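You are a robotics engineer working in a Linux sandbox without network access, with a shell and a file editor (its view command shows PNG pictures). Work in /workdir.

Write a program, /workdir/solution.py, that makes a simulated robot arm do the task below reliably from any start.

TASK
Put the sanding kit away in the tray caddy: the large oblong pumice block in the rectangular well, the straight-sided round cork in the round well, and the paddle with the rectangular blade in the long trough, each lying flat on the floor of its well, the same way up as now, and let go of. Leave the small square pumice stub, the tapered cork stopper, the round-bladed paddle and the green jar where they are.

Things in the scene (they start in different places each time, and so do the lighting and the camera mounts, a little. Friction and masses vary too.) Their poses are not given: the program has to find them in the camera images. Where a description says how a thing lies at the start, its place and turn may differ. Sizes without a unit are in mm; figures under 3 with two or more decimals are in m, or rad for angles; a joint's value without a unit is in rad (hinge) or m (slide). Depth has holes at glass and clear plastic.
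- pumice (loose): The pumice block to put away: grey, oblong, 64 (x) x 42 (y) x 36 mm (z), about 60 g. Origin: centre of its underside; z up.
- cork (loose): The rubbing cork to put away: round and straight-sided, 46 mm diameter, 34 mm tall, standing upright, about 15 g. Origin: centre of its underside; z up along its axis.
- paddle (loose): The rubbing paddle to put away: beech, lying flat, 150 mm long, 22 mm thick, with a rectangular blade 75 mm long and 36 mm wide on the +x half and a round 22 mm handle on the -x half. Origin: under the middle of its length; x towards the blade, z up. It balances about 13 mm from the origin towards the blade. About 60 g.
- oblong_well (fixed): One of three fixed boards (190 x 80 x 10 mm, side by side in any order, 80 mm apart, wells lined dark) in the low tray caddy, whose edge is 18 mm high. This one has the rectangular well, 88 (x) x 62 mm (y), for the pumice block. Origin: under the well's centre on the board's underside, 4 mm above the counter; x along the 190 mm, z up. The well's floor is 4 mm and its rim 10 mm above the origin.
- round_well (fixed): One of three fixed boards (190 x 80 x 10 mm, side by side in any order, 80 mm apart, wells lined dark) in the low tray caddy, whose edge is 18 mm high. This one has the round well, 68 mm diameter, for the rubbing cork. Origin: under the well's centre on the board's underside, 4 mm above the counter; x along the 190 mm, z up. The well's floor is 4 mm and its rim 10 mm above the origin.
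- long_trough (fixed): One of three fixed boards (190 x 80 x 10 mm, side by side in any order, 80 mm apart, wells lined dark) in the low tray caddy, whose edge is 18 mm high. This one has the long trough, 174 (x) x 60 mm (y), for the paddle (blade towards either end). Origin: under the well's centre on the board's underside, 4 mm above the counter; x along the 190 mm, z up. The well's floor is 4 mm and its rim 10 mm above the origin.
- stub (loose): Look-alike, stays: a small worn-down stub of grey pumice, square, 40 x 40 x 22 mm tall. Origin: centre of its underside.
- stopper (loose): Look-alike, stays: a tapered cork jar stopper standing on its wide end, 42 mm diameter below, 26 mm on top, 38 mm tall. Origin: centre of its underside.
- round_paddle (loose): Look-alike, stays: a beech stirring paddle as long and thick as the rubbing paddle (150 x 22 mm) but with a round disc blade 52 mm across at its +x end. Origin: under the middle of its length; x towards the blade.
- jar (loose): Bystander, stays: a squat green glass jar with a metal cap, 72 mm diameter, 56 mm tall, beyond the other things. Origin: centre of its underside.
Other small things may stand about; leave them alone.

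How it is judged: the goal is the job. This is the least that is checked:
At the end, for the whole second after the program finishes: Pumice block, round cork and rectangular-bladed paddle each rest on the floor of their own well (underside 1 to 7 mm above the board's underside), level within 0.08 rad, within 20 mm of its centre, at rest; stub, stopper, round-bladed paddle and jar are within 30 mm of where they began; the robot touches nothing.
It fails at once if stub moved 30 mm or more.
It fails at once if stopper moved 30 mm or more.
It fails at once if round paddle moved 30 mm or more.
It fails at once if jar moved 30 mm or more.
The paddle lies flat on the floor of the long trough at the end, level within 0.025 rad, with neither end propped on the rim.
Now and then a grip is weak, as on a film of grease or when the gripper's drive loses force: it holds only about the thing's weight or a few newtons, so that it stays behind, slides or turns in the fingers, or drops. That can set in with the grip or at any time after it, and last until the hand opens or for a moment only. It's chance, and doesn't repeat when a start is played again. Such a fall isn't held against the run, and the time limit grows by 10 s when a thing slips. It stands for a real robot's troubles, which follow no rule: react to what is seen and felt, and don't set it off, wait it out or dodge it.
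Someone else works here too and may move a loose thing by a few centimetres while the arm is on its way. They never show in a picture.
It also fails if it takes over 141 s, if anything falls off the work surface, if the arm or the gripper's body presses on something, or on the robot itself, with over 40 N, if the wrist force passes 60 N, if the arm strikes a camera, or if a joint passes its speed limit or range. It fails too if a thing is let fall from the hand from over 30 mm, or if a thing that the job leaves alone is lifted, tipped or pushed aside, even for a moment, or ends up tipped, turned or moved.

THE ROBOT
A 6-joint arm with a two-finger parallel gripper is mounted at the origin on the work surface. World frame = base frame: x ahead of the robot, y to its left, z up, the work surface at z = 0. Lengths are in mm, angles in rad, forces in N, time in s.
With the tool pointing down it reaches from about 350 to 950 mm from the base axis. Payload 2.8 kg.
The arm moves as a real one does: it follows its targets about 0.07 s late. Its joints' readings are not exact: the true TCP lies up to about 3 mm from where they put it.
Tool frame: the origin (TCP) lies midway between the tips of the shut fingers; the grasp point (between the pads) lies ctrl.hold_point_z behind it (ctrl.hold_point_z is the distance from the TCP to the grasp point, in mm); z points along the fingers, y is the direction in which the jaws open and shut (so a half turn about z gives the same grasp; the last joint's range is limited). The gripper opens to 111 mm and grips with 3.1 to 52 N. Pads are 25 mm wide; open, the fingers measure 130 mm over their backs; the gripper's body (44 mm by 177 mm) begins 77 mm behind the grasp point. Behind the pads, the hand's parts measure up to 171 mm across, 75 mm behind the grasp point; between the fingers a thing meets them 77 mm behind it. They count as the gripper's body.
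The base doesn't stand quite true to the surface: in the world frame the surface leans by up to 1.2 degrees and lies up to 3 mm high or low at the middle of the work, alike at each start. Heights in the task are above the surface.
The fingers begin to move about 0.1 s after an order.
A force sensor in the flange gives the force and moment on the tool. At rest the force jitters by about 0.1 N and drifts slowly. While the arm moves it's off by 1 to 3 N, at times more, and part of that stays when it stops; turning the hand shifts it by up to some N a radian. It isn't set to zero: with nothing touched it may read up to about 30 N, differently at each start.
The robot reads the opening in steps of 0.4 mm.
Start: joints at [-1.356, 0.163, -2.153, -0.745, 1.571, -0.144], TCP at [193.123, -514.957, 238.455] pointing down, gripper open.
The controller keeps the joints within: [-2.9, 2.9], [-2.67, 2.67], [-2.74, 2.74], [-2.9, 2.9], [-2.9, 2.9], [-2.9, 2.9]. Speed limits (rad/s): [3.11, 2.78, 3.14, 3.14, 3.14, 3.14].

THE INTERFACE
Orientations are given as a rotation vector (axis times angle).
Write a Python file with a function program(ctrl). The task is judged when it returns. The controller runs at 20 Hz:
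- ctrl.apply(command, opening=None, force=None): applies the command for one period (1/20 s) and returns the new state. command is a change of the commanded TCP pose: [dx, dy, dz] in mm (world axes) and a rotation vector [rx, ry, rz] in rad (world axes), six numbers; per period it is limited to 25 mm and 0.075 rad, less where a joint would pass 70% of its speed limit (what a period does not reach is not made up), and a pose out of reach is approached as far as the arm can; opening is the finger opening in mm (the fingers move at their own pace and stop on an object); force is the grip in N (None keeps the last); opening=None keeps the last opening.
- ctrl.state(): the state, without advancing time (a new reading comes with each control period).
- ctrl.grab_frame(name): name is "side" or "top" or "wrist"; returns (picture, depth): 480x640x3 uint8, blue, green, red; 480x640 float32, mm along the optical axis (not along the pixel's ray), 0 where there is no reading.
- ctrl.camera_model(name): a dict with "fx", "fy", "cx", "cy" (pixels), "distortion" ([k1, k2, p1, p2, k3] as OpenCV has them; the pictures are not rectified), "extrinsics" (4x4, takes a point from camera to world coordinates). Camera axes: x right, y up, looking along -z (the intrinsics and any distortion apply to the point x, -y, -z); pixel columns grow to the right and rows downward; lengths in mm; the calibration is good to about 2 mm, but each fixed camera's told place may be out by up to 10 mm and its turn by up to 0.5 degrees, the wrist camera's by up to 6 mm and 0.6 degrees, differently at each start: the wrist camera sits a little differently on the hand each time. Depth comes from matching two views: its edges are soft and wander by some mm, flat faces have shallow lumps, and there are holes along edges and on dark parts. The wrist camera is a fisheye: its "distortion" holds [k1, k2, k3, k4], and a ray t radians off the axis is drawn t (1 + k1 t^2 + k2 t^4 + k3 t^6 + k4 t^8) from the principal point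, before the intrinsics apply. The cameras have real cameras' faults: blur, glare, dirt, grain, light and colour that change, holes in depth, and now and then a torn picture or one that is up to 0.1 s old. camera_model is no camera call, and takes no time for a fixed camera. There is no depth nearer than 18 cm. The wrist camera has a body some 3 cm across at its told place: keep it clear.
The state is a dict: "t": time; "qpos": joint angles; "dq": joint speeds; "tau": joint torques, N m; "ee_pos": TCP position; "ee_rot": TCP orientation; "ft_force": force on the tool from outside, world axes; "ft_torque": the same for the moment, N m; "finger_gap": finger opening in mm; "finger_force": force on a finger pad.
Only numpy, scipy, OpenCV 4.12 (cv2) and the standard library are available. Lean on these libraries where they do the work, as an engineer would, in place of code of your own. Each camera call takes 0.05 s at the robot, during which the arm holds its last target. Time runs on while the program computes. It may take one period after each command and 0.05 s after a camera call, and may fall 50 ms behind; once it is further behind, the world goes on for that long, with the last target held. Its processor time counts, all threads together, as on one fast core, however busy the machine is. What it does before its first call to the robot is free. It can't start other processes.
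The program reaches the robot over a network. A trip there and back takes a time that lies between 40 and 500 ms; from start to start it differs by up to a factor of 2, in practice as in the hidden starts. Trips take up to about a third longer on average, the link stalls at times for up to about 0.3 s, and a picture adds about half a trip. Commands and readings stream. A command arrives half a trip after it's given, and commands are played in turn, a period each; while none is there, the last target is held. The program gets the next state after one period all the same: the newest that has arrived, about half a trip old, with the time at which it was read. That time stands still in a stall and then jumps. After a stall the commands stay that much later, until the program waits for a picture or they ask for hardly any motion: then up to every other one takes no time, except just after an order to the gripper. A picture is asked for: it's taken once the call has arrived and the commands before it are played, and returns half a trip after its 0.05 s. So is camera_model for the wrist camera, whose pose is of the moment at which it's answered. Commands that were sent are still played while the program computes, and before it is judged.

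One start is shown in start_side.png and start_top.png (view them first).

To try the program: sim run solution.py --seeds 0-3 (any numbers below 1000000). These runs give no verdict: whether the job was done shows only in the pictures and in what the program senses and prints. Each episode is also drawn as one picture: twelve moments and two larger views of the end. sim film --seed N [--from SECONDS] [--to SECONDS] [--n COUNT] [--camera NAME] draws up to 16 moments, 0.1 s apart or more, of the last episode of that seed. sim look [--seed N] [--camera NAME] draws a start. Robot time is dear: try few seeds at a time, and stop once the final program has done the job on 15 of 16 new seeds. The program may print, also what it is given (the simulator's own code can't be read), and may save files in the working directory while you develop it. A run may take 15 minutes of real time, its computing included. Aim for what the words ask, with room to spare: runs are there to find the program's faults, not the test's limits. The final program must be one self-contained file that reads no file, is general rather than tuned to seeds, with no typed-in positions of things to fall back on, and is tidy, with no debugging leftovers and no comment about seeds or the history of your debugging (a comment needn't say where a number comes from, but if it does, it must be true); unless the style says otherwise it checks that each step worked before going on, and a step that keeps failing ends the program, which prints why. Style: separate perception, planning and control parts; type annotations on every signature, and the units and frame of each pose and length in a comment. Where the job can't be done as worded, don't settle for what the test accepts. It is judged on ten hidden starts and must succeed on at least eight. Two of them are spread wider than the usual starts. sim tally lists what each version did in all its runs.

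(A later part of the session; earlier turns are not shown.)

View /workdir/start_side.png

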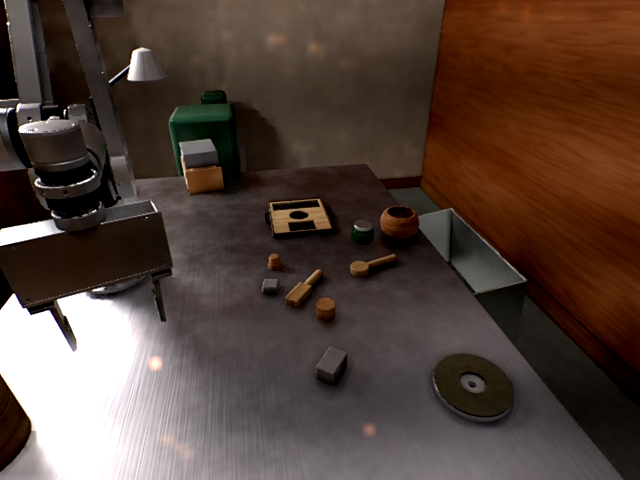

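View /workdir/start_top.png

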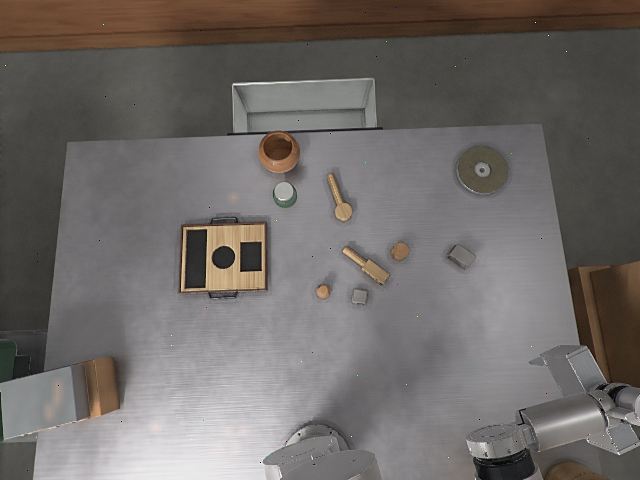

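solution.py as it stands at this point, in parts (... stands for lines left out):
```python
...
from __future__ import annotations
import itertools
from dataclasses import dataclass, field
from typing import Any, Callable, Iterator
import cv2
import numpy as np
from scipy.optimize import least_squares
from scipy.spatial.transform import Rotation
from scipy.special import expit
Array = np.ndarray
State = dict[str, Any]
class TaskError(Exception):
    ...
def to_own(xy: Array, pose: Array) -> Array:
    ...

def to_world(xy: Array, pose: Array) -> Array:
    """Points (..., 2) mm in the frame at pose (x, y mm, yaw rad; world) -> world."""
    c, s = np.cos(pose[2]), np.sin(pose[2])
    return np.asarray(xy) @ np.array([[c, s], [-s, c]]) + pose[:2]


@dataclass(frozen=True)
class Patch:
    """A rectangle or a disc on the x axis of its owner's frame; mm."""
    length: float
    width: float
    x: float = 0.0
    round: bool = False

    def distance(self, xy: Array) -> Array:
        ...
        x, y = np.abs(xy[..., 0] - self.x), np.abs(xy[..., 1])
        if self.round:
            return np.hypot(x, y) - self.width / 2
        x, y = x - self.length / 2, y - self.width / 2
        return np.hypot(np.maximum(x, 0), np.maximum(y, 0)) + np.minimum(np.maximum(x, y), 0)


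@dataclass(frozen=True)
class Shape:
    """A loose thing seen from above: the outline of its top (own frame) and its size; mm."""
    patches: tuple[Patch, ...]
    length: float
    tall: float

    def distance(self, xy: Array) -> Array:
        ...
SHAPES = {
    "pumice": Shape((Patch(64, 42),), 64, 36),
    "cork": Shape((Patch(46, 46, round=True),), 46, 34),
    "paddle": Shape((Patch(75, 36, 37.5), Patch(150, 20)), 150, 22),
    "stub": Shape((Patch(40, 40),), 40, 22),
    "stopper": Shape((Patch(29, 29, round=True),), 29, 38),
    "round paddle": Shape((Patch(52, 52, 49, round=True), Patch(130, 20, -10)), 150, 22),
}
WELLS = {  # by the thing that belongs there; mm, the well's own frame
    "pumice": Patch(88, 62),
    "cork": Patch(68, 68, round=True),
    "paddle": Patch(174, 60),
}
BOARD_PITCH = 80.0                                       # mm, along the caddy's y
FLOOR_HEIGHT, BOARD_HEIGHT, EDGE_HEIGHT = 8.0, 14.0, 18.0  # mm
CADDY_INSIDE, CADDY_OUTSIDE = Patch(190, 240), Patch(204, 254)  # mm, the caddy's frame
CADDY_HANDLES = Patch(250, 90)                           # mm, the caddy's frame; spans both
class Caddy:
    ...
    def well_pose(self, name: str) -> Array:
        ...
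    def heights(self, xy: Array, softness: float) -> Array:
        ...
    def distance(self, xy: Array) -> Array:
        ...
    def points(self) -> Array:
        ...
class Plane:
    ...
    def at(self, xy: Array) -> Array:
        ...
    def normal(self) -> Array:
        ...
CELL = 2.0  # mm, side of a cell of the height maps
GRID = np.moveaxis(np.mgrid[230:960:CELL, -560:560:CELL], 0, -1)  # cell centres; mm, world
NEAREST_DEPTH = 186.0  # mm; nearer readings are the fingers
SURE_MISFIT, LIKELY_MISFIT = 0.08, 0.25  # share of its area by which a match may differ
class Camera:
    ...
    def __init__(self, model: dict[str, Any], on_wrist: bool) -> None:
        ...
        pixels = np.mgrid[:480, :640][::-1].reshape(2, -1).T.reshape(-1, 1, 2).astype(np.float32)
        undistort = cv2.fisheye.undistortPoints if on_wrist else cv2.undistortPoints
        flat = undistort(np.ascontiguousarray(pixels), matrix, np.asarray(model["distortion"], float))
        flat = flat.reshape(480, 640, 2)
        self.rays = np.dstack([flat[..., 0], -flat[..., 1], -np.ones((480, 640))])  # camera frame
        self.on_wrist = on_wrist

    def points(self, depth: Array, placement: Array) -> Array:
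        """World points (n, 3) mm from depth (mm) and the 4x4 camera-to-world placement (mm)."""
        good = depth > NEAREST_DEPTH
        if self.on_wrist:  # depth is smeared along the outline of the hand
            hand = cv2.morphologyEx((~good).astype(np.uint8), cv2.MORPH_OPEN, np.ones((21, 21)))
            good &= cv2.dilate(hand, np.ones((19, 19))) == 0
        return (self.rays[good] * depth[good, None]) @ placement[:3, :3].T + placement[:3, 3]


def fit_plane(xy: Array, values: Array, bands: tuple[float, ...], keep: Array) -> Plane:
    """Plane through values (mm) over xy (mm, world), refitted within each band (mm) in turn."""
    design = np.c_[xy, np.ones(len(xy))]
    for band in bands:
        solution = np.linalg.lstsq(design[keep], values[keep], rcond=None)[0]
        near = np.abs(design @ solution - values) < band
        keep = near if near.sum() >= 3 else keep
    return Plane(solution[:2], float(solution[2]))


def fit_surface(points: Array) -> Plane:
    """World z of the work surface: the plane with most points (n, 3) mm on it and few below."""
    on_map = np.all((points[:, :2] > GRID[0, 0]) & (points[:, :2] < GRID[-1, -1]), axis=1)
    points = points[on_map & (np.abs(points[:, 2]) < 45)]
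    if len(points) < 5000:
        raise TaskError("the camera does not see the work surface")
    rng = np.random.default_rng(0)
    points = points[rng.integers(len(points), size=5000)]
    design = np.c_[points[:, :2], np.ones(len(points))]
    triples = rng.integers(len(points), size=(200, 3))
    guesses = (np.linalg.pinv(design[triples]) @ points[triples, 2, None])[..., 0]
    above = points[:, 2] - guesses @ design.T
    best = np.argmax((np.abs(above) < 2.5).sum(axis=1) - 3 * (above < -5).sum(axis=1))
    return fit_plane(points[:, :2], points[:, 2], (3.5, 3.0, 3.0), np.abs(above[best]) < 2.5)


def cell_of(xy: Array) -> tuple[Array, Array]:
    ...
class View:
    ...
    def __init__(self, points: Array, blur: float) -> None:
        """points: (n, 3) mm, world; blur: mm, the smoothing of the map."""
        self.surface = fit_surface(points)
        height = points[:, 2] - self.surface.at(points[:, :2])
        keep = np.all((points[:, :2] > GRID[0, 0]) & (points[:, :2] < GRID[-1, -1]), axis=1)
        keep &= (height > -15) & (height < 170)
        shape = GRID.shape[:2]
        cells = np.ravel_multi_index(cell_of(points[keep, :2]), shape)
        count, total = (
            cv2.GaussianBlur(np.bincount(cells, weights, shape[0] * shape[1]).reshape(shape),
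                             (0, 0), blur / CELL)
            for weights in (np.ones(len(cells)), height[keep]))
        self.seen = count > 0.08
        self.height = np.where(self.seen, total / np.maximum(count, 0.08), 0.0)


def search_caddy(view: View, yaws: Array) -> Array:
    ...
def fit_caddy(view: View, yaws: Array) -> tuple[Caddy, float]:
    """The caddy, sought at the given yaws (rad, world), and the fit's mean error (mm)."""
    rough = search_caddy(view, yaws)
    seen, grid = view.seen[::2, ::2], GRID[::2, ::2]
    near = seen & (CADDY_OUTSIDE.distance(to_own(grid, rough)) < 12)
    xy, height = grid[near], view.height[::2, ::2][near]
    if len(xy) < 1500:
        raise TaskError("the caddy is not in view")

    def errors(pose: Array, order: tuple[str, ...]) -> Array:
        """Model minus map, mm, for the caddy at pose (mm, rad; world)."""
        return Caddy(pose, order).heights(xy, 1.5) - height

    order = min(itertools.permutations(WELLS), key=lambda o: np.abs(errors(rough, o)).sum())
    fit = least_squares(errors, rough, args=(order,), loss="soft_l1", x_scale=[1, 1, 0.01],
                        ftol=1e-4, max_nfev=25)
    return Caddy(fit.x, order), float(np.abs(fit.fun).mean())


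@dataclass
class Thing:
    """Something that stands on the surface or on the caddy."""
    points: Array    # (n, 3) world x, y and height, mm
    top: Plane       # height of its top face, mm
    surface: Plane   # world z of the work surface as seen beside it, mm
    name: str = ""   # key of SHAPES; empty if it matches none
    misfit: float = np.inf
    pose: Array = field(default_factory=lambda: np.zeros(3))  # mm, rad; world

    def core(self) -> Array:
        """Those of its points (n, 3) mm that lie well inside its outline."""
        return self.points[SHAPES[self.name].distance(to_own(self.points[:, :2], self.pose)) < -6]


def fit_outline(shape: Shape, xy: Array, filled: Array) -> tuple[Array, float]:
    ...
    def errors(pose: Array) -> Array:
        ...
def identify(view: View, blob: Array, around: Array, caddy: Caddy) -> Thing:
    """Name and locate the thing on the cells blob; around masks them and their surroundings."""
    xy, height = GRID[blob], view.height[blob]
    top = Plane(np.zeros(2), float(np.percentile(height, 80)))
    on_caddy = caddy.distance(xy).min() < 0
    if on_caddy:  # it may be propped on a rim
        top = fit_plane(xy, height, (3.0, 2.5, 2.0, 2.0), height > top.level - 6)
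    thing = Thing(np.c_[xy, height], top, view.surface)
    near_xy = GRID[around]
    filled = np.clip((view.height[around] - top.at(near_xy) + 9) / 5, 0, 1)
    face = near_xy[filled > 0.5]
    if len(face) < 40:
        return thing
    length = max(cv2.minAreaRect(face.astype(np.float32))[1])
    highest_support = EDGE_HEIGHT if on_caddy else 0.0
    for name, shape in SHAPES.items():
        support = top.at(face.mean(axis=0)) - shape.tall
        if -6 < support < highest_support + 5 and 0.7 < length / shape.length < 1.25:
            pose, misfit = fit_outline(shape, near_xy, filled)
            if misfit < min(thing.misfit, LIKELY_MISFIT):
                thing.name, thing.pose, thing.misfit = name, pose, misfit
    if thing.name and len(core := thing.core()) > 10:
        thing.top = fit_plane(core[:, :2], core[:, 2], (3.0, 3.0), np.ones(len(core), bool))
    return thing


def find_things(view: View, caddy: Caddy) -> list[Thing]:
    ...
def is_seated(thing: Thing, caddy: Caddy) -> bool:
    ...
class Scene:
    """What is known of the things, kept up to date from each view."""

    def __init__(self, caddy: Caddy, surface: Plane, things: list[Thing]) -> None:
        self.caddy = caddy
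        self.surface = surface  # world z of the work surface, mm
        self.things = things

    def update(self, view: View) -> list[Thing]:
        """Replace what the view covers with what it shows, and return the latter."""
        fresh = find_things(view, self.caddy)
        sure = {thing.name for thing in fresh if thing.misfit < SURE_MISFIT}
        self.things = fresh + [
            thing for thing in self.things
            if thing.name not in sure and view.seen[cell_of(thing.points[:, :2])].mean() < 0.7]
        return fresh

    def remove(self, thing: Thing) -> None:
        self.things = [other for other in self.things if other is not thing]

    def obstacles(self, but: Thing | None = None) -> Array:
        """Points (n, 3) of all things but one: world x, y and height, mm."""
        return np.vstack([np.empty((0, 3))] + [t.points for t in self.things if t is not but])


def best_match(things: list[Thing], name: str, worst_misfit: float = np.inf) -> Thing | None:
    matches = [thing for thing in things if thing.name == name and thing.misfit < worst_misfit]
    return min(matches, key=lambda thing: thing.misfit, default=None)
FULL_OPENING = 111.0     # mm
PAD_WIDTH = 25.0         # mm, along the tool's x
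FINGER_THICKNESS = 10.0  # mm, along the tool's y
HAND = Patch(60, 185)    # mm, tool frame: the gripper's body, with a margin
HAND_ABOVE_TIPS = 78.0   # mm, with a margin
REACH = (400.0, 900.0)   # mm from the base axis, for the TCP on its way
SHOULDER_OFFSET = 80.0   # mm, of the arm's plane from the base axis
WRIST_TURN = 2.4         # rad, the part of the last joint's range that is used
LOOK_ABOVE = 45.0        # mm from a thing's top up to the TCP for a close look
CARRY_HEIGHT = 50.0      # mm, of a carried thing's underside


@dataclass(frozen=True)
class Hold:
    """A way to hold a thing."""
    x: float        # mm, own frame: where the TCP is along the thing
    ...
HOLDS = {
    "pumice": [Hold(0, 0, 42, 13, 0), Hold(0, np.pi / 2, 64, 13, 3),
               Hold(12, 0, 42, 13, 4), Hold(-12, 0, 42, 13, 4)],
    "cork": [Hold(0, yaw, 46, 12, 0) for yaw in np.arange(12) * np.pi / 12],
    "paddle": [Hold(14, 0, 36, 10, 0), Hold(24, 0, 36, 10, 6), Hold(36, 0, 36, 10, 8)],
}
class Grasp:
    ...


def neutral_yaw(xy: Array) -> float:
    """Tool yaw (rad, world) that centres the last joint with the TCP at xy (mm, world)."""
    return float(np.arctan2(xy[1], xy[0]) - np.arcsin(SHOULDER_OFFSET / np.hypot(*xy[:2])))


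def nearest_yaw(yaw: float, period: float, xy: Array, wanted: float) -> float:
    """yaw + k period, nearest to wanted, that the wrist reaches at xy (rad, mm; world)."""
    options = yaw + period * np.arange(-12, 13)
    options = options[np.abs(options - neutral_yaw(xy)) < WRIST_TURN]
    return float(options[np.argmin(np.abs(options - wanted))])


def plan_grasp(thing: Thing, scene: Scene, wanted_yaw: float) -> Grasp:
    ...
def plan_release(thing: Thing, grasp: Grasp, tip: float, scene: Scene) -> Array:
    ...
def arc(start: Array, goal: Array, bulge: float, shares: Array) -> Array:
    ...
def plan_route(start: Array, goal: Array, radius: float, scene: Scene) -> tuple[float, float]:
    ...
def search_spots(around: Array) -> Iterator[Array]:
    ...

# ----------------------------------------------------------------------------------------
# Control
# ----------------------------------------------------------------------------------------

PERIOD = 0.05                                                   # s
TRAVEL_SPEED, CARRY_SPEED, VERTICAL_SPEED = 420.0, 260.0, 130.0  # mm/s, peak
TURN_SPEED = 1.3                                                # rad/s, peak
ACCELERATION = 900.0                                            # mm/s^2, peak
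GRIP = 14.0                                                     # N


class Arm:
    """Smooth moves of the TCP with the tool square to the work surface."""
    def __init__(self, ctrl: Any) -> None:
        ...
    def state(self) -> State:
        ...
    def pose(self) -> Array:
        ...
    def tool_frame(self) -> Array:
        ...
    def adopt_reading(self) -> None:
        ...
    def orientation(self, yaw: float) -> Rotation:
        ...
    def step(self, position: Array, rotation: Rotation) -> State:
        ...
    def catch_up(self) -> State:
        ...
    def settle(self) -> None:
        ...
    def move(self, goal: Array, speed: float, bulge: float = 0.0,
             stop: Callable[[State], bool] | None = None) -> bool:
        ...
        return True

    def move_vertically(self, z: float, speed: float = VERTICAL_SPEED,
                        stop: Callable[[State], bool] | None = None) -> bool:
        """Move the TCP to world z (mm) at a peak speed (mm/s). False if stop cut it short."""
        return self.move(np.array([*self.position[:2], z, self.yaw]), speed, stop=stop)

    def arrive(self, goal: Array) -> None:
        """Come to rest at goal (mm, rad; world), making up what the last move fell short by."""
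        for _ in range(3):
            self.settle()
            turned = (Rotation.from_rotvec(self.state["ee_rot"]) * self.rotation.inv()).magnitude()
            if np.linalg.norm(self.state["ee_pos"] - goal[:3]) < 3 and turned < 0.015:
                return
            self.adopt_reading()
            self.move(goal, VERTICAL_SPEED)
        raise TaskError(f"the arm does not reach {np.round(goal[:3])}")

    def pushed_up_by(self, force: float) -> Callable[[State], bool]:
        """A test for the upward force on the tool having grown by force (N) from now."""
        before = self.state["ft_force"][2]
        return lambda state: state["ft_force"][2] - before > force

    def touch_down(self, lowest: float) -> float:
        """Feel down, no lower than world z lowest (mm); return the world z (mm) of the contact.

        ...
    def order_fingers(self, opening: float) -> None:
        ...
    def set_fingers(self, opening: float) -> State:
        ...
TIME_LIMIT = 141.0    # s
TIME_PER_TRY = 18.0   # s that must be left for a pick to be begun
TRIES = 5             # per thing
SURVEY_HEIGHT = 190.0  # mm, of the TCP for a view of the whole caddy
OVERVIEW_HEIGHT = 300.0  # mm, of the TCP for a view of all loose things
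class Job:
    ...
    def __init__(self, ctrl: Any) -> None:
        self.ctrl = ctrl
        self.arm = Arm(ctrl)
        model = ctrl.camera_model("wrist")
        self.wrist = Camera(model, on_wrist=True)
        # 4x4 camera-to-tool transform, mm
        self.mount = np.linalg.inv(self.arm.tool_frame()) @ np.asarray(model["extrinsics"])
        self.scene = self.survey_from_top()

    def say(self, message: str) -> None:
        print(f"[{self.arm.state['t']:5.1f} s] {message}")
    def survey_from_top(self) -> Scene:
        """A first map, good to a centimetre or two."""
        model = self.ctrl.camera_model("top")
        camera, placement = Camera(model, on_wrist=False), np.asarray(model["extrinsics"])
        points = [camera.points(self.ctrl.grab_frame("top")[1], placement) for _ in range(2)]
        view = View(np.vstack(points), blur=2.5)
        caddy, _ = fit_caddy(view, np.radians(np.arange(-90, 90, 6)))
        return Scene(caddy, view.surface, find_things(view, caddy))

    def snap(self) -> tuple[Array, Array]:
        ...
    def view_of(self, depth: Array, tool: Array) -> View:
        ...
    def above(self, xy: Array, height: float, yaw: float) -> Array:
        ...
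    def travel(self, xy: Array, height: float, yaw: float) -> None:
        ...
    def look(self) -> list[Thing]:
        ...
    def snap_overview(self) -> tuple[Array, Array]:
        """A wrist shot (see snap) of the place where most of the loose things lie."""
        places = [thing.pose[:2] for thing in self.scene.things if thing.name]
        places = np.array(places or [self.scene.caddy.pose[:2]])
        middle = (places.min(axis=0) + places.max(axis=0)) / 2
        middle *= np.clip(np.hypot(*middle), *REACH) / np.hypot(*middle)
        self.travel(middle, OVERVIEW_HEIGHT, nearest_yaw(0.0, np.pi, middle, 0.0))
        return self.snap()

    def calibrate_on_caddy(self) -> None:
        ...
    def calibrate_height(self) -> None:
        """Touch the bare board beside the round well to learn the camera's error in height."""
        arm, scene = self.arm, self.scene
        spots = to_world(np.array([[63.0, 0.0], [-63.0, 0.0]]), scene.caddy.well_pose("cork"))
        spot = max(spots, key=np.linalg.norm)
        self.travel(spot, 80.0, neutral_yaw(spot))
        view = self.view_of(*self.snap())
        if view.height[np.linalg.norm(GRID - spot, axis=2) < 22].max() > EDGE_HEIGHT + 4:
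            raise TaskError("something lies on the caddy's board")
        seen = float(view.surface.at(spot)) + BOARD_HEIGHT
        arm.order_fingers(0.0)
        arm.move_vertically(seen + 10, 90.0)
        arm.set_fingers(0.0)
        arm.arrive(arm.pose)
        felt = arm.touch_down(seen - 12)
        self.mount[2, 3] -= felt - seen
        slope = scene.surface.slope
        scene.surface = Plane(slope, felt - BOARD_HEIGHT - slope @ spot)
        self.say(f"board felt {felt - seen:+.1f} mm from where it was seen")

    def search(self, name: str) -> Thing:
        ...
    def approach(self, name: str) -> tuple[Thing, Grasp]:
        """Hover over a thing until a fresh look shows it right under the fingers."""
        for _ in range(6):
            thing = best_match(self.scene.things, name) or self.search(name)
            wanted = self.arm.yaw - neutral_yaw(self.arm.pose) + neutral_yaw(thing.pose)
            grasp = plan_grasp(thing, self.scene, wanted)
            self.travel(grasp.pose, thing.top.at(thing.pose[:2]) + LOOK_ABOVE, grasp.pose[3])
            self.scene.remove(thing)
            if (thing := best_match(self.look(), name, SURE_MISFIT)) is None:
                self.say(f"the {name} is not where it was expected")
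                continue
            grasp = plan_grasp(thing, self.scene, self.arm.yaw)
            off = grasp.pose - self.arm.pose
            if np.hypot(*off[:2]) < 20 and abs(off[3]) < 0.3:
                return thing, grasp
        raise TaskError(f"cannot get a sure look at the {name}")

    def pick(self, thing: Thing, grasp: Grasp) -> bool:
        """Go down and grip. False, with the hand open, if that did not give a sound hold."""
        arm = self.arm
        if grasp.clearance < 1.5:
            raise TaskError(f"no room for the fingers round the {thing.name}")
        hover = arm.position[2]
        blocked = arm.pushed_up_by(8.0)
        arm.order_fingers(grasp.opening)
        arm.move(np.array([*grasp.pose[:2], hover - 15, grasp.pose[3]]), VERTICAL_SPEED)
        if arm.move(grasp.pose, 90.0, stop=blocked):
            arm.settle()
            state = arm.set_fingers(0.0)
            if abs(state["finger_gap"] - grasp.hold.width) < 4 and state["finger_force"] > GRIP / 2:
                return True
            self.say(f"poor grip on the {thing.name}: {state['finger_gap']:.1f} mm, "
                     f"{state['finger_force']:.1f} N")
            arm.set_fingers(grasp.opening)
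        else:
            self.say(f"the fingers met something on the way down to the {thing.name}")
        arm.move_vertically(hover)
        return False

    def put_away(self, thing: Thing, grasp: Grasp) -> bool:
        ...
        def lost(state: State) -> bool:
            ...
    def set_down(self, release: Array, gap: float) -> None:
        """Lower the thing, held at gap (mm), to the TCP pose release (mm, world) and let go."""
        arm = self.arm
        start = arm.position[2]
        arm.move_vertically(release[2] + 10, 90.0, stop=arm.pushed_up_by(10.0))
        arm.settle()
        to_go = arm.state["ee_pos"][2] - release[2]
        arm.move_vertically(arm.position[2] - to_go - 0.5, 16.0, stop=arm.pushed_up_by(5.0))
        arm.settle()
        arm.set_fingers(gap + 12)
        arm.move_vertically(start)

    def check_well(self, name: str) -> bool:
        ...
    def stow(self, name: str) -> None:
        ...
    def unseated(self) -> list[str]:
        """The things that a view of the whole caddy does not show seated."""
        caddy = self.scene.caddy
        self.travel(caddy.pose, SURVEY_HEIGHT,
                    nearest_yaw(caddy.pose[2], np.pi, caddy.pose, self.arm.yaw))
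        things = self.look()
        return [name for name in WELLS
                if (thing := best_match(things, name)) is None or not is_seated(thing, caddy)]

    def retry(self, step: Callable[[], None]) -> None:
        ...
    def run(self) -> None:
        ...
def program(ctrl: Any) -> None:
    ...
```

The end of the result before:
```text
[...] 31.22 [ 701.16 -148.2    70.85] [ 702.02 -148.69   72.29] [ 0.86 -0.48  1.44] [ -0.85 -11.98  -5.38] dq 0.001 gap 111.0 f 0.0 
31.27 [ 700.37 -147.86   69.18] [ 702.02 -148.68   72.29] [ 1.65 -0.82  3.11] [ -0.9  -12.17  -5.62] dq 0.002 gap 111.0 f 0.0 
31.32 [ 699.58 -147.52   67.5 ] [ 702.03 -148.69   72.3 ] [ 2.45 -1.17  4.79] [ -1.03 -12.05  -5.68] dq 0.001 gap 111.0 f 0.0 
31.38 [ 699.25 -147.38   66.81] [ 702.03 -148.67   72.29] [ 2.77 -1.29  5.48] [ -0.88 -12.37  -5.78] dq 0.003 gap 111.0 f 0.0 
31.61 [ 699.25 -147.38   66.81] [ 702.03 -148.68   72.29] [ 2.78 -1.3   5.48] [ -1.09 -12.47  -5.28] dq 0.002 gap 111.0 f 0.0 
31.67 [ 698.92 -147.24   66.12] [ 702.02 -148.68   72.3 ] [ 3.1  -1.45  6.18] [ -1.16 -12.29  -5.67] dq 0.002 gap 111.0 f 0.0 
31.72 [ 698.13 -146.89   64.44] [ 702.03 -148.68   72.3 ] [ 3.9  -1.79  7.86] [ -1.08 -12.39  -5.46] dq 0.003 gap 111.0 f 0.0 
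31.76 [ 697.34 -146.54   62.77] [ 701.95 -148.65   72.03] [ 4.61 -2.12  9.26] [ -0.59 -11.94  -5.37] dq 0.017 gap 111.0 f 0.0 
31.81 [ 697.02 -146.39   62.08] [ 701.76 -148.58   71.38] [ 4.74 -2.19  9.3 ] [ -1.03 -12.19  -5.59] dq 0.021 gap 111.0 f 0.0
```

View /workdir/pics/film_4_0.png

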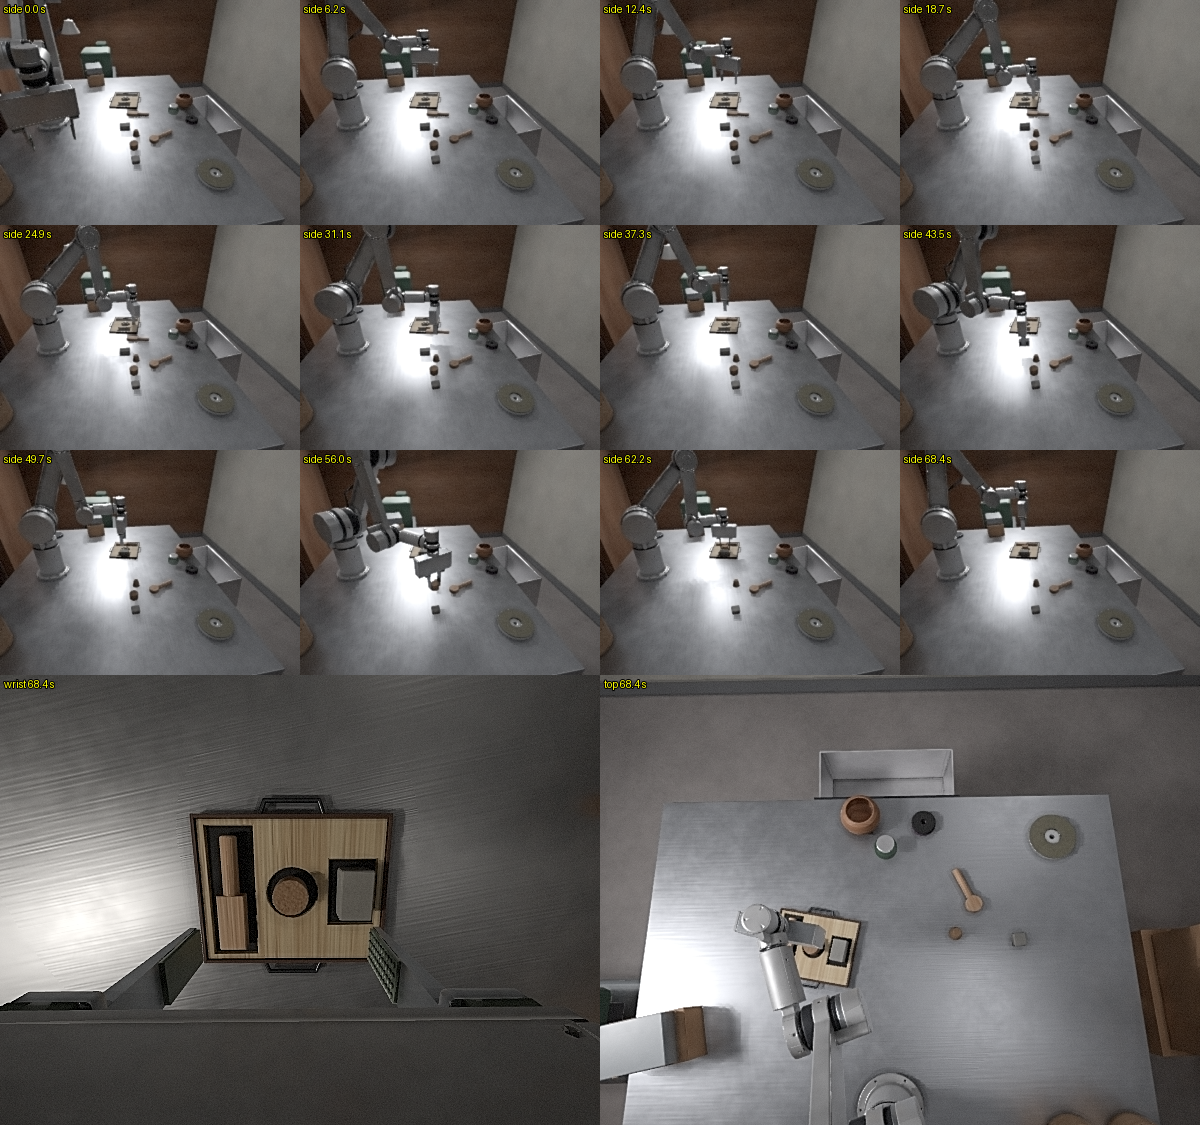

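```bash
cd /workdir; cat > ed.py <<'E'
s=open('/workdir/solution.py').read()
def rep(a,b):
    global s
    assert s.count(a)==1,(s.count(a),a)
    s=s.replace(a,b)
def between(a,b,new):
    global s
    i=s.index(a); j=s.index(b,i); s=s[:i]+new+s[j:]
def save(): open('/workdir/solution.py','w').write(s); open('/workdir/dbg.py','w').write(s+open('/workdir/tail.py').read())
E
python3 - <<'E'
exec(open('ed.py').read())
between('    def points(self, depth','def fit_plane','''    def points(self, depth: Array, placement: Array) -> Array:
        """Points (n, 4) from depth (mm) and the 4x4 camera-to-world placement (mm): world x, y
        and z in mm, and 1 for those at the edge of what the camera can see."""
        good = depth > NEAREST_DEPTH
        hidden = np.ones(depth.shape, np.uint8)
        hidden[1:-1, 1:-1] = 0
        if self.on_wrist:  # the hand is the hole at the picture's foot; its outline is smeared
            holes = cv2.morphologyEx((~good).astype(np.uint8), cv2.MORPH_OPEN, np.ones((15, 15)))
            labels = cv2.connectedComponents(holes)[1]
            hand = np.isin(labels, np.unique(labels[-1])) & (holes > 0)
            hidden |= cv2.dilate(hand.astype(np.uint8), np.ones((19, 19)))
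        good &= hidden == 0
        world = (self.rays[good] * depth[good, None]) @ placement[:3, :3].T + placement[:3, 3]
        return np.c_[world, cv2.dilate(hidden, np.ones((5, 5)))[good]]


''')
rep("most points (n, 3) mm on it and few below","most points (mm, world) on it, few below")
rep('"""points: (n, 3) mm, world; blur','"""points: (n, 4), as from Camera.points; blur')
rep("""        self.seen = count > 0.08
""","""        self.at_edge = np.zeros(shape, bool)  # where something raised runs out of sight
        self.at_edge[cell_of(points[keep & (points[:, 3] > 0) & (height > 10), :2])] = True
        self.seen = count > 0.08
""")
rep("""    name: str = ""   #""","""    whole: bool      # False if part of it was out of sight
    name: str = ""   #""")
rep("top, view.surface)","top, view.surface, not view.at_edge[blob].any())")
rep("""            if misfit < min(""","""            misfit += 0.0 if thing.whole else SURE_MISFIT
            if misfit < min(""")
between('    def update(self, view','    def remove(','''    def update(self, view: View) -> list[Thing]:
        """Replace what the view covers with what it shows, and return the latter."""
        fresh = find_things(view, self.caddy)
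        sure = {thing.name for thing in fresh if thing.misfit < SURE_MISFIT}
        kept = []
        for old in self.things:
            parts = [new for new in fresh if not new.whole and old.whole and old.covers(new)]
            hidden = view.seen[cell_of(old.points[:, :2])].mean() < 0.7
            if old.name not in sure and (parts or hidden):
                kept.append(old)
                fresh = [new for new in fresh if new not in parts]
        self.things = fresh + kept
        return fresh

''')
rep("""@dataclass
class Thing:""","""@dataclass(eq=False)
class Thing:""")
rep("""    def core(self)""","""    def covers(self, other: Thing) -> bool:
        \"\"\"Whether most of the other thing lies where this one does.\"\"\"
        mine = np.zeros(GRID.shape[:2], bool)
        mine[cell_of(self.points[:, :2])] = True
        return bool(mine[cell_of(other.points[:, :2])].mean() > 0.7)

    def core(self)""")
between('    def arrive(self','    def pushed_up_by','''    def arrive(self, goal: Array) -> None:
        \"\"\"Come to rest at goal (mm, rad; world), making up what the last move fell short by.\"\"\"
        for _ in range(3):
            self.settle()
            for _ in range(40):  # the arm overshoots a little and creeps back
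                askew = Rotation.from_rotvec(self.state["ee_rot"]) * self.rotation.inv()
                if np.linalg.norm(self.state["ee_pos"] - goal[:3]) < 2.5 and askew.magnitude() < 0.015:
                    return
                self.ctrl.apply(np.zeros(6))
            self.adopt_reading()
            self.move(goal, SLOW_SPEED)
        raise TaskError(f"the arm does not reach {np.round(goal[:3])}")

''')
rep("""TURN_SPEED = 1.3 ""","""SLOW_SPEED, GENTLE_SPEED = 80.0, 18.0                           # mm/s, peak
TURN_SPEED = 1.3 """)
rep("""        arm.move_vertically(seen + 10, 90.0)
        arm.set_fingers(0.0)
        arm.arrive(arm.pose)
""","""        arm.move_vertically(seen + 16, SLOW_SPEED)
        arm.move_vertically(seen + 8, GENTLE_SPEED)
        arm.set_fingers(0.0)
""")
rep("arm.move(grasp.pose, 90.0,","arm.move(grasp.pose, SLOW_SPEED,")
rep("release[2] + 10, 90.0,","release[2] + 10, SLOW_SPEED,")
rep("- 0.5, 16.0,","- 0.5, GENTLE_SPEED,")
rep("""        self.arm = Arm(ctrl)
        model = ctrl.camera_model("wrist")
""","""        self.scene = self.survey_from_top()
        model = ctrl.camera_model("wrist")
        self.arm = Arm(ctrl)
""")
rep("""(model["extrinsics"])
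        self.scene = self.survey_from_top()
""","""(model["extrinsics"])
""")
between('        for _ in range(6):\n            thing = best','        raise TaskError(f"cannot get a sure','''        misses = 0
        for _ in range(7):
            thing = best_match(self.scene.things, name) or self.search(name)
            wanted = self.arm.yaw - neutral_yaw(self.arm.pose) + neutral_yaw(thing.pose)
            yaw = plan_grasp(thing, self.scene, wanted).pose[3]
            spot = to_world(np.array([-LOOK_BEHIND, 0.0]), np.append(thing.pose[:2], yaw))
            height = thing.top.at(thing.pose[:2]) + LOOK_ABOVE + 25 * (misses // 2)
            self.travel(within_reach(spot), height, yaw)
            self.scene.remove(thing)
            if (thing := best_match(self.look(), name, SURE_MISFIT)) is None:
                self.say(f"no sure sight of the {name} where it was expected")
                misses += 1
                continue
            grasp = plan_grasp(thing, self.scene, yaw)
            if np.hypot(*(grasp.pose - self.arm.pose)[:2]) < 55 and abs(grasp.pose[3] - yaw) < 0.4:
                return thing, grasp
''')
rep("""CARRY_HEIGHT =""","""LOOK_BEHIND = 12.0       # mm along the tool's -x from the thing to the TCP for a close look
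CARRY_HEIGHT =""")
rep("""def nearest_yaw(""","""def within_reach(xy: Array) -> Array:
    \"\"\"The point (mm, world) nearest to xy that the arm reaches comfortably.\"\"\"
    return xy * np.clip(np.hypot(*xy), *REACH) / np.hypot(*xy)


def nearest_yaw(""")
rep("""        middle = (places.min(axis=0) + places.max(axis=0)) / 2
        middle *= np.clip(np.hypot(*middle), *REACH) / np.hypot(*middle)
""","""        middle = within_reach((places.min(axis=0) + places.max(axis=0)) / 2 - [40.0, 0.0])
""")
rep("nearest_yaw(caddy.pose[2], np.pi, caddy.pose","nearest_yaw(caddy.pose[2] + np.pi / 2, np.pi, caddy.pose")
save()
E
sim run dbg.py --seeds 1-6 | cut -c1-260
```

```text
seed 1: ran (69.26 s, 1.03 s of it while the program computed)
  peaks (forces smoothed over 0.04 s; joint_speed as a share of its limit): {'wrist_N': 30.04, 'joint_speed': 0.66}
  printed:
    [ 10.7 s] caddy at [456.68 245.56   0.18], wells ('cork', 'paddle', 'pumice'), camera shifted by [-3.8 -3.1] mm, fit 0.83 0.82
    [ 22.9 s] board felt -1.6 mm from where it was seen
    [ 27.9 s]   see paddle [ 695.24 -162.07    1.26] m0.00 h21.6
    [ 27.9 s]   pick paddle [ 699.55 -148.75   11.66   -1.88] off [  7.36 -13.61 -55.12  -0.02] open 68.0 clr 16.0 x 14
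    [ 30.2 s]   grip 36.1 14.0 err [-0.25 -0.74 -0.33]
    [ 39.3 s]   see paddle [456.25 244.55   3.32] m0.00 h29.6 WELL [-0.61 -0.92] sl [-0.72 -0.03]; cork [473.07   1.4   -8.02] m0.01 h34.0
    [ 39.3 s] the paddle is seated in its well
    [ 42.7 s]   see pumice [ 332.08 -349.21    1.06] m0.00 h35.9
    [ 42.7 s]   pick pumice [ 332.08 -349.21    6.31   -2.08] off [ -0.56 -24.01 -68.7   -0.03] open 74.0 clr 16.0 x 0
    [ 45.4 s]   grip 41.8 14.0 err [-0.39 -0.57  0.16]
    [ 55.0 s]   see pumice [441.13 323.52   0.17] m0.00 h43.9 WELL [-1.4  -0.52] sl [-0.06  0.2 ]
    [ 55.0 s] the pumice is seated in its well
    [ 57.1 s]   see cork [469.56   7.36   1.57] m0.00 h34.0; stopper [ 463.06 -122.5     1.57] m0.00 h38.0
    [ 57.1 s]   pick cork [469.56   7.36   9.28  -0.52] off [  7.42   0.99 -67.36  -0.1 ] open 78.0 clr 16.0 x 0
    [ 59.7 s]   grip 45.2 14.0 err [-0.27 -0.41 -0.02]
    [ 66.3 s]   see cork [470.11 165.6    2.03] m0.00 h41.9 WELL [-1.05 -1.08] sl [ 0.09 -0.07]
    [ 66.3 s] the cork is seated in its well
    [ 67.9 s]   see paddle [454.88 245.35   3.32] m0.00 h29.5 WELL [-1.81  0.12] sl [-0.71  0.42]; pumice [440.39 326.06   0.19] m0.00 h44.0 WELL [-1.68  2.11] sl [ 0.59 -0.49]; cork [471.2  163.37  11.67] m0.00 h41.9 WELL [-0.38 -3.46] sl [-0.7  0.3]
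    [ 67.9 s] done: all three things are in their wells
    data/r19288697.pkl
seed 2: ran (74.39 s, 0.9 s of it while the program computed)
  peaks (forces smoothed over 0.04 s; joint_speed as a share of its limit): {'wrist_N': 17.59, 'joint_speed': 0.59}; upsets: ['pumice was moved 19 mm at 36.8 s']
  printed:
    [ 11.1 s] caddy at [570.89 210.8   -0.17], wells ('paddle', 'cork', 'pumice'), camera shifted by [-0.8 -4.6] mm, fit 0.78 0.86
    [ 21.9 s] board felt +0.3 mm from where it was seen
    [ 25.6 s]   see paddle [ 599.79 -170.45    1.95] m0.00 h21.6
    [ 25.6 s]   pick paddle [ 594.67 -157.42    9.47   -1.2 ] off [ -1.61   2.26 -56.62   0.01] open 68.0 clr 16.0 x 14
    [ 28.0 s]   grip 36.1 14.0 err [-0.03 -0.4   0.31]
    [ 35.3 s]   see round paddle [539.53 -46.89   3.63] m0.01 h21.6; paddle [558.3  131.44   2.97] m0.00 h29.6 WELL [ 0.8  -0.34] sl [-0.7  -0.02]
    [ 35.3 s] the paddle is seated in its well
    [ 38.1 s]   see pumice [ 402.98 -357.74    0.29] m0.00 h35.9; stopper [ 426.57 -174.48   30.86] m0.00 h38.0; cork [ 495.3  -366.48   26.39] m0.00 h34.0
    [ 38.2 s]   pick pumice [ 402.98 -357.74    7.77    0.29] off [ 17.01  -7.14 -68.36  -0.03] open 74.0 clr 16.0 x 0
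    [ 40.7 s] poor grip on the pumice: 41.8 mm, 6.0 N
    [ 42.2 s]   grip 74.1 0.0 err [ 3.82 -4.66 57.85]
    [ 43.3 s]   see pumice [ 402.69 -357.75    0.3 ] m0.00 h35.9; stopper [ 426.25 -174.34  -63.91] m0.00 h38.0; cork [ 495.49 -366.33    0.79] m0.00 h34.0
    [ 43.3 s]   pick pumice [ 402.69 -357.75    8.01    0.3 ] off [ 11.2    3.45 -67.85   0.01] open 74.0 clr 16.0 x 0
    [ 45.9 s]   grip 41.8 14.0 err [-0.05 -0.21  0.04]
    [ 55.5 s]   see pumice [583.62 289.06   2.96] m0.00 h44.0 WELL [-0.49 -0.7 ] sl [0.04 0.3 ]
    [ 55.5 s] the pumice is seated in its well
    [ 59.1 s]   see cork [ 492.51 -363.89   13.04] m0.00 h34.0
    [ 59.1 s]   pick cork [ 492.51 -363.89    8.66   -1.36] off [  0.12  -9.14 -67.03  -0.05] open 78.0 clr 16.0 x 0
    [ 61.7 s]   grip 45.2 14.0 err [-0.15 -0.45  0.08]
    [ 71.5 s]   see paddle [557.77 130.81   2.97] m0.00 h29.6 WELL [ 0.38 -1.05] sl [-0.7  -0.06]; cork [570.18 210.55  62.91] m0.00 h41.9 WELL [-0.67 -0.36] sl [0.09 0.19]
    [ 71.5 s] the cork is seated in its well
    [ 72.9 s]   see paddle [557.65 130.73   2.97] m0.00 h29.7 WELL [ 0.28 -1.15] sl [-0.73 -0.67]; cork [569.74 209.98  12.96] m0.00 h42.0 WELL [-1.   -0.99] sl [ 0.   -0.79]; pumice [585.03 291.24   2.97] m0.00 h43.9 WELL [0.54 1.67] sl [0.97 0.06]
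    [ 72.9 s] done: all three things are in their wells
    data/r19294357.pkl
seed 3: stopped at 49.05 s: the program stopped with an error, or used up its computing time (49.05 s, 1.01 s of it while the program computed)
  peaks (forces smoothed over 0.04 s; joint_speed as a share of its limit): {'wrist_N': 30.68, 'joint_speed': 0.6}; upsets: ['pumice was moved 25 mm at 3.9 s']
  printed:
    Traceback (most recent call last):
      File "/workdir/dbg.py", line 979, in program
        try: _prog(r)
             ~~~~~^^^
      File "/workdir/dbg.py", line 949, in program
        Job(ctrl).run()
        ~~~~~~~~~~~~~^^
      File "/workdir/dbg.py", line 940, in run
        self.stow(name)
        ~~~~~~~~~^^^^^^
      File "/workdir/dbg.py", line 910, in stow
        thing, grasp = self.approach(name)
                       ~~~~~~~~~~~~~^^^^^^
      File "/workdir/dbg.py", line 826, in approach
        yaw = plan_grasp(thing, self.scene, wanted).pose[3]
              ~~~~~~~~~~^^^^^^^^^^^^^^^^^^^^^^^^^^^
      File "/workdir/dbg.py", line 471, in plan_grasp
        yaw = nearest_yaw(thing.pose[2] + hold.yaw, np.pi, xy, wanted_yaw)
      File "/workdir/dbg.py", line 461, in nearest_yaw
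        return float(options[np.argmin(np.abs(options - wanted))])
                             ~~~~~~~~~^^^^^^^^^^^^^^^^^^^^^^^^^^
    ValueError: attempt to get argmin of an empty sequence
    [ 10.7 s] caddy at [414.89 119.96   0.04], wells ('paddle', 'pumice', 'cork'), camera shifted by [0.8 0.2] mm, fit 0.74 0.77
    [ 23.6 s] board felt -3.4 mm from where it was seen
    [ 26.3 s]   see cork [ 480.82 -190.43 2545.52] m0.17 h35.3; paddle [ 610.14 -171.85    5.35] m0.00 h21.6
    [ 26.3 s]   pick paddle [ 618.46 -183.11    9.94   -0.93] off [ 16.   -22.67 -55.48  -0.01] open 68.0 clr 16.0 x 14
    [ 28.7 s]   grip 35.7 14.0 err [-0.41 -0.58 -0.46]
    [ 35.9 s]   see paddle [416.67  38.9    6.32] m0.00 h29.6 WELL [-1.08 -1.08] sl [0.53 0.29]; stub [ 425.88 -169.43    1.23] m0.00 h21.8; pumice [ 500.48 -194.03    0.06] m0.09 h35.6
    [ 35.9 s] the paddle is seated in its well
    [ 38.0 s]   see pumice [ 497.77 -188.98    0.07] m0.00 h35.9
    [ 38.0 s]   pick pumice [ 497.77 -188.98   10.38    0.07] off [ -0.91  21.31 -67.36  -0.  ] open 74.0 clr 16.0 x 0
    [ 40.5 s]   grip 41.8 14.0 err [-0.07  0.05  0.01]
    [ 49.0 s]   see pumice [415.79 119.65   3.18] m0.00 h43.9 WELL [ 0.89 -0.34] sl [-0.07  0.15]; stopper [424.52 -62.17  -7.83] m0.00 h37.8
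    [ 49.0 s] the pumice is seated in its well
    data/r19278354.pkl
seed 4: ran (67.54 s, 0.64 s of it while the program computed)
  peaks (forces smoothed over 0.04 s; joint_speed as a share of its limit): {'wrist_N': 29.32, 'joint_speed': 0.6}
  printed:
    [ 10.9 s] caddy at [465.12 284.35  -0.16], wells ('cork', 'paddle', 'pumice'), camera shifted by [0.5 1.8] mm, fit 0.71 0.57
    [ 18.8 s] board felt +3.6 mm from where it was seen
    [ 23.1 s]   see paddle [ 677.74 -182.04    1.63] m0.08 h21.6
    [ 23.1 s] no sure sight of the paddle where it was expected
    [ 24.5 s]   see paddle [ 677.47 -182.15    1.63] m0.08 h21.6
    [ 24.5 s] no sure sight of the paddle where it was expected
    [ 25.7 s]   see paddle [ 677.03 -181.12    1.63] m0.00 h21.6
    [ 25.7 s]   pick paddle [ 676.16 -167.14   11.23   -1.51] off [ -0.58   3.03 -80.65   0.  ] open 68.0 clr 16.0 x 14
    [ 28.4 s]   grip 35.7 14.0 err [-0.05 -0.4   0.26]
    [ 37.6 s]   see paddle [465.2  283.74   2.98] m0.00 h29.5 WELL [ 0.18 -0.59] sl [-0.76 -0.61]
    [ 37.6 s] the paddle is seated in its well
    [ 40.5 s]   see pumice [ 430.49 -270.42    3.05] m0.00 h35.9; stopper [ 440.9  -349.44    0.79] m0.00 h37.9; stub [ 476.87 -137.77    1.2 ] m0.01 h21.9
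    [ 40.5 s]   pick pumice [ 430.49 -270.42    8.72   -0.09] off [ 17.75  -2.63 -69.59   0.02] open 74.0 clr 13.7 x 0
    [ 43.1 s]   grip 41.8 14.0 err [-0.07 -0.24  0.1 ]
    [ 53.0 s]   see pumice [478.04 362.38   2.99] m0.00 h43.9 WELL [-0.01 -0.91] sl [ 0.06 -0.09]
    [ 53.0 s] the pumice is seated in its well
    [ 55.3 s]   see stub [ 477.32 -141.18    2.74] m0.00 h22.0; cork [513.49 -60.67   3.14] m0.00 h33.9
    [ 55.3 s]   pick cork [513.49 -60.67  10.08  -1.05] off [  8.45  -9.5  -66.86  -0.06] open 78.0 clr 16.0 x 0
    [ 57.9 s]   grip 45.2 14.0 err [ 0.19 -0.36  0.62]
    [ 64.7 s]   see cork [451.5  204.66  -7.98] m0.00 h41.9 WELL [-0.41 -0.84] sl [-0.32  0.09]
    [ 64.7 s] the cork is seated in its well
    [ 66.2 s]   see paddle [465.69 284.66   2.98] m0.00 h29.6 WELL [0.51 0.4 ] sl [-0.72 -0.36]; cork [451.94 201.64  -9.15] m0.00 h41.9 WELL [ 0.53 -3.75] sl [-0.2   0.13]; pumice [479.57 364.95   2.97] m0.00 h43.8 WELL [1.08 1.88] sl [-0.49  0.06]
    [ 66.2 s] done: all three things are in their wells
    data/r19288475.pkl
seed 5: ran (70.78 s, 1.44 s of it while the program computed)
  peaks (forces smoothed over 0.04 s; joint_speed as a share of its limit): {'wrist_N': 30.21, 'joint_speed': 0.57}
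  printed:
    [ 11.1 s] caddy at [629.62 165.29  -0.09], wells ('pumice', 'cork', 'paddle'), camera shifted by [1.8 4.2] mm, fit 0.58 0.57
    [ 21.4 s] board felt +0.7 mm from where it was seen
    [ 24.6 s]   see round paddle [ 557.37 -247.49    2.78] m0.03 h21.4; paddle [603.71 -92.2    5.67] m0.08 h21.5
    [ 24.6 s] no sure sight of the paddle where it was expected
    [ 25.6 s]   see round paddle [ 557.36 -247.36    2.78] m0.02 h21.4; paddle [603.84 -92.17   5.67] m0.08 h21.5
    [ 25.6 s] no sure sight of the paddle where it was expected
    [ 27.0 s]   see round paddle [ 557.19 -247.29    2.78] m0.01 h21.5; paddle [603.69 -92.29   5.67] m0.00 h21.5
    [ 27.0 s]   pick paddle [ 615.1  -100.4     9.84   -0.62] off [ 21.04 -15.18 -81.77   0.  ] open 68.0 clr 16.0 x 14
    [ 30.1 s]   grip 35.7 14.0 err [-0.02 -0.46  0.32]
    [ 38.0 s]   see paddle [635.46 245.09   6.19] m0.08 h29.5 WELL [-1.41  0.01] sl [ 0.59 -0.43]
    [ 39.6 s]   see paddle [636.57 245.04   6.19] m0.08 h29.5 WELL [-0.31  0.06] sl [ 0.56 -0.39]
    [ 39.6 s] no sure sight of the paddle where it was expected
    [ 40.5 s]   see paddle [637.51 245.4    6.19] m0.08 h29.5 WELL [0.59 0.5 ] sl [ 0.64 -0.32]
    [ 40.5 s] no sure sight of the paddle where it was expected
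    [ 42.1 s]   see paddle [635.87 244.97   6.19] m0.00 h29.5 WELL [-1.   -0.08] sl [ 0.55 -0.77]
    [ 42.1 s] the paddle is seated in its well
    [ 44.4 s]   see pumice [ 485.49 -123.76    2.51] m0.00 h35.8
    [ 44.4 s]   pick pumice [ 485.49 -123.76   10.34   -0.64] off [ 10.08  -7.69 -68.13  -0.01] open 74.0 clr 16.0 x 0
    [ 46.9 s]   grip 41.8 14.0 err [ 0.07 -0.28  0.39]
    [ 53.8 s]   see pumice [624.81  85.69   3.04] m0.00 h43.8 WELL [2.42 0.29] sl [-0.03  0.31]
    [ 53.8 s] the pumice is seated in its well
    [ 56.4 s]   see stopper [ 415.87 -345.11  -31.73] m0.00 h37.7; cork [ 534.65 -304.84    3.14] m0.00 h33.8
    [ 56.4 s]   pick cork [ 534.65 -304.84    9.57   -1.57] off [  2.18  -9.39 -67.28  -0.16] open 78.0 clr 16.0 x 0
    [ 58.9 s]   grip 45.2 14.0 err [-0.08 -0.32  0.07]
    [ 67.8 s]   see pumice [625.82  84.86   3.04] m0.00 h43.8 WELL [ 3.5  -0.44] sl [ 0.12 -0.05]; cork [630.8  164.66 -11.56] m0.00 h41.8 WELL [ 1.23 -0.51] sl [-0.   -0.46]
    [ 67.8 s] the cork is seated in its well
    [ 69.4 s]   see paddle [636.02 246.48   6.19] m0.00 h29.5 WELL [-0.99  1.44] sl [ 0.34 -0.33]; pumice [625.58  85.06   3.05] m0.00 h43.8 WELL [ 3.25 -0.26] sl [0.17 0.55]; cork [630.47 164.49 -11.56] m0.00 h41.8 WELL [ 0.92 -0.72] sl [-0.11  0.68]
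    [ 69.4 s] done: all three things are in their wells
    data/r19324443.pkl
seed 6: ran (68.01 s, 0.9 s of it while the program computed)
  peaks (forces smoothed over 0.04 s; joint_speed as a share of its limit): {'wrist_N': 15.87, 'joint_speed': 0.62}
  printed:
    [ 10.3 s] caddy at [578.82 223.34  -0.05], wells ('paddle', 'cork', 'pumice'), camera shifted by [ 2.3 -0.3] mm, fit 0.78 0.84
    [ 23.9 s] board felt -5.3 mm from where it was seen
    [ 27.6 s]   see paddle [ 578.38 -181.26    6.28] m0.00 h21.6
    [ 27.7 s]   pick paddle [ 592.38 -181.29    9.98   -0.  ] off [ 26.42  -1.81 -55.31  -0.  ] open 68.0 clr 16.0 x 14
    [ 30.0 s]   grip 36.1 14.0 err [-0.25  0.05 -0.48]
    [ 37.4 s]   see paddle [573.97 143.7    6.24] m0.00 h29.6 WELL [-1.19  0.22] sl [ 0.62 -0.18]
    [ 37.4 s] the paddle is seated in its well
    [ 40.3 s]   see stub [398.26   4.23   1.09] m0.09 h21.9; pumice [445.54 -84.17   1.14] m0.00 h35.9; stub [ 525.86 -284.37    1.96] m0.13 h23.5
    [ 40.3 s]   pick pumice [445.54 -84.17   9.55  -2.  ] off [ -1.84 -12.17 -68.76  -0.01] open 74.0 clr 16.0 x 0
    [ 42.9 s]   grip 41.8 14.0 err [-0.32 -0.56  0.02]
    [ 51.0 s]   see pumice [581.36 303.01   3.1 ] m0.00 h43.9 WELL [-1.11 -0.3 ] sl [-0.06  0.02]
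    [ 51.0 s] the pumice is seated in its well
    [ 54.0 s]   see cork [ 513.23 -272.    -21.9 ] m0.00 h33.9
    [ 54.0 s]   pick cork [ 513.23 -272.      9.28   -0.17] off [ 11.89  -2.66 -67.04   0.03] open 78.0 clr 16.0 x 0
    [ 56.5 s]   grip 45.2 14.0 err [-0.07 -0.26  0.04]
    [ 65.1 s]   see pumice [582.17 303.87   3.08] m0.00 h43.9 WELL [-0.34  0.6 ] sl [-0.18 -0.21]; cork [578.15 223.41   1.57] m0.00 h41.9 WELL [-0.67  0.04] sl [0.01 0.22]
    [ 65.1 s] the cork is seated in its well
    [ 66.6 s]   see paddle [575.56 142.19   6.23] m0.00 h29.6 WELL [ 0.47 -1.22] sl [0.83 0.38]; pumice [581.5  303.85   3.09] m0.00 h43.9 WELL [-1.02  0.55] sl [-0.15 -0.23]; cork [578.23 223.63 -36.54] m0.00 h41.9 WELL [-0.6   0.26] sl [-0.57 -0.19]
    [ 66.6 s] done: all three things are in their wells
    data/r19330283.pkl
seed 1 drawn, picture: /workdir/pics/film_10_1.png
seed 2 drawn, picture: /workdir/pics/film_10_2.png
seed 3 drawn, picture: /workdir/pics/film_10_3.png
seed 4 drawn, picture: /workdir/pics/film_10_4.png
seed 5 drawn, picture: /workdir/pics/film_10_5.png
seed 6 drawn, picture: /workdir/pics/film_10_6.png
6 run
```

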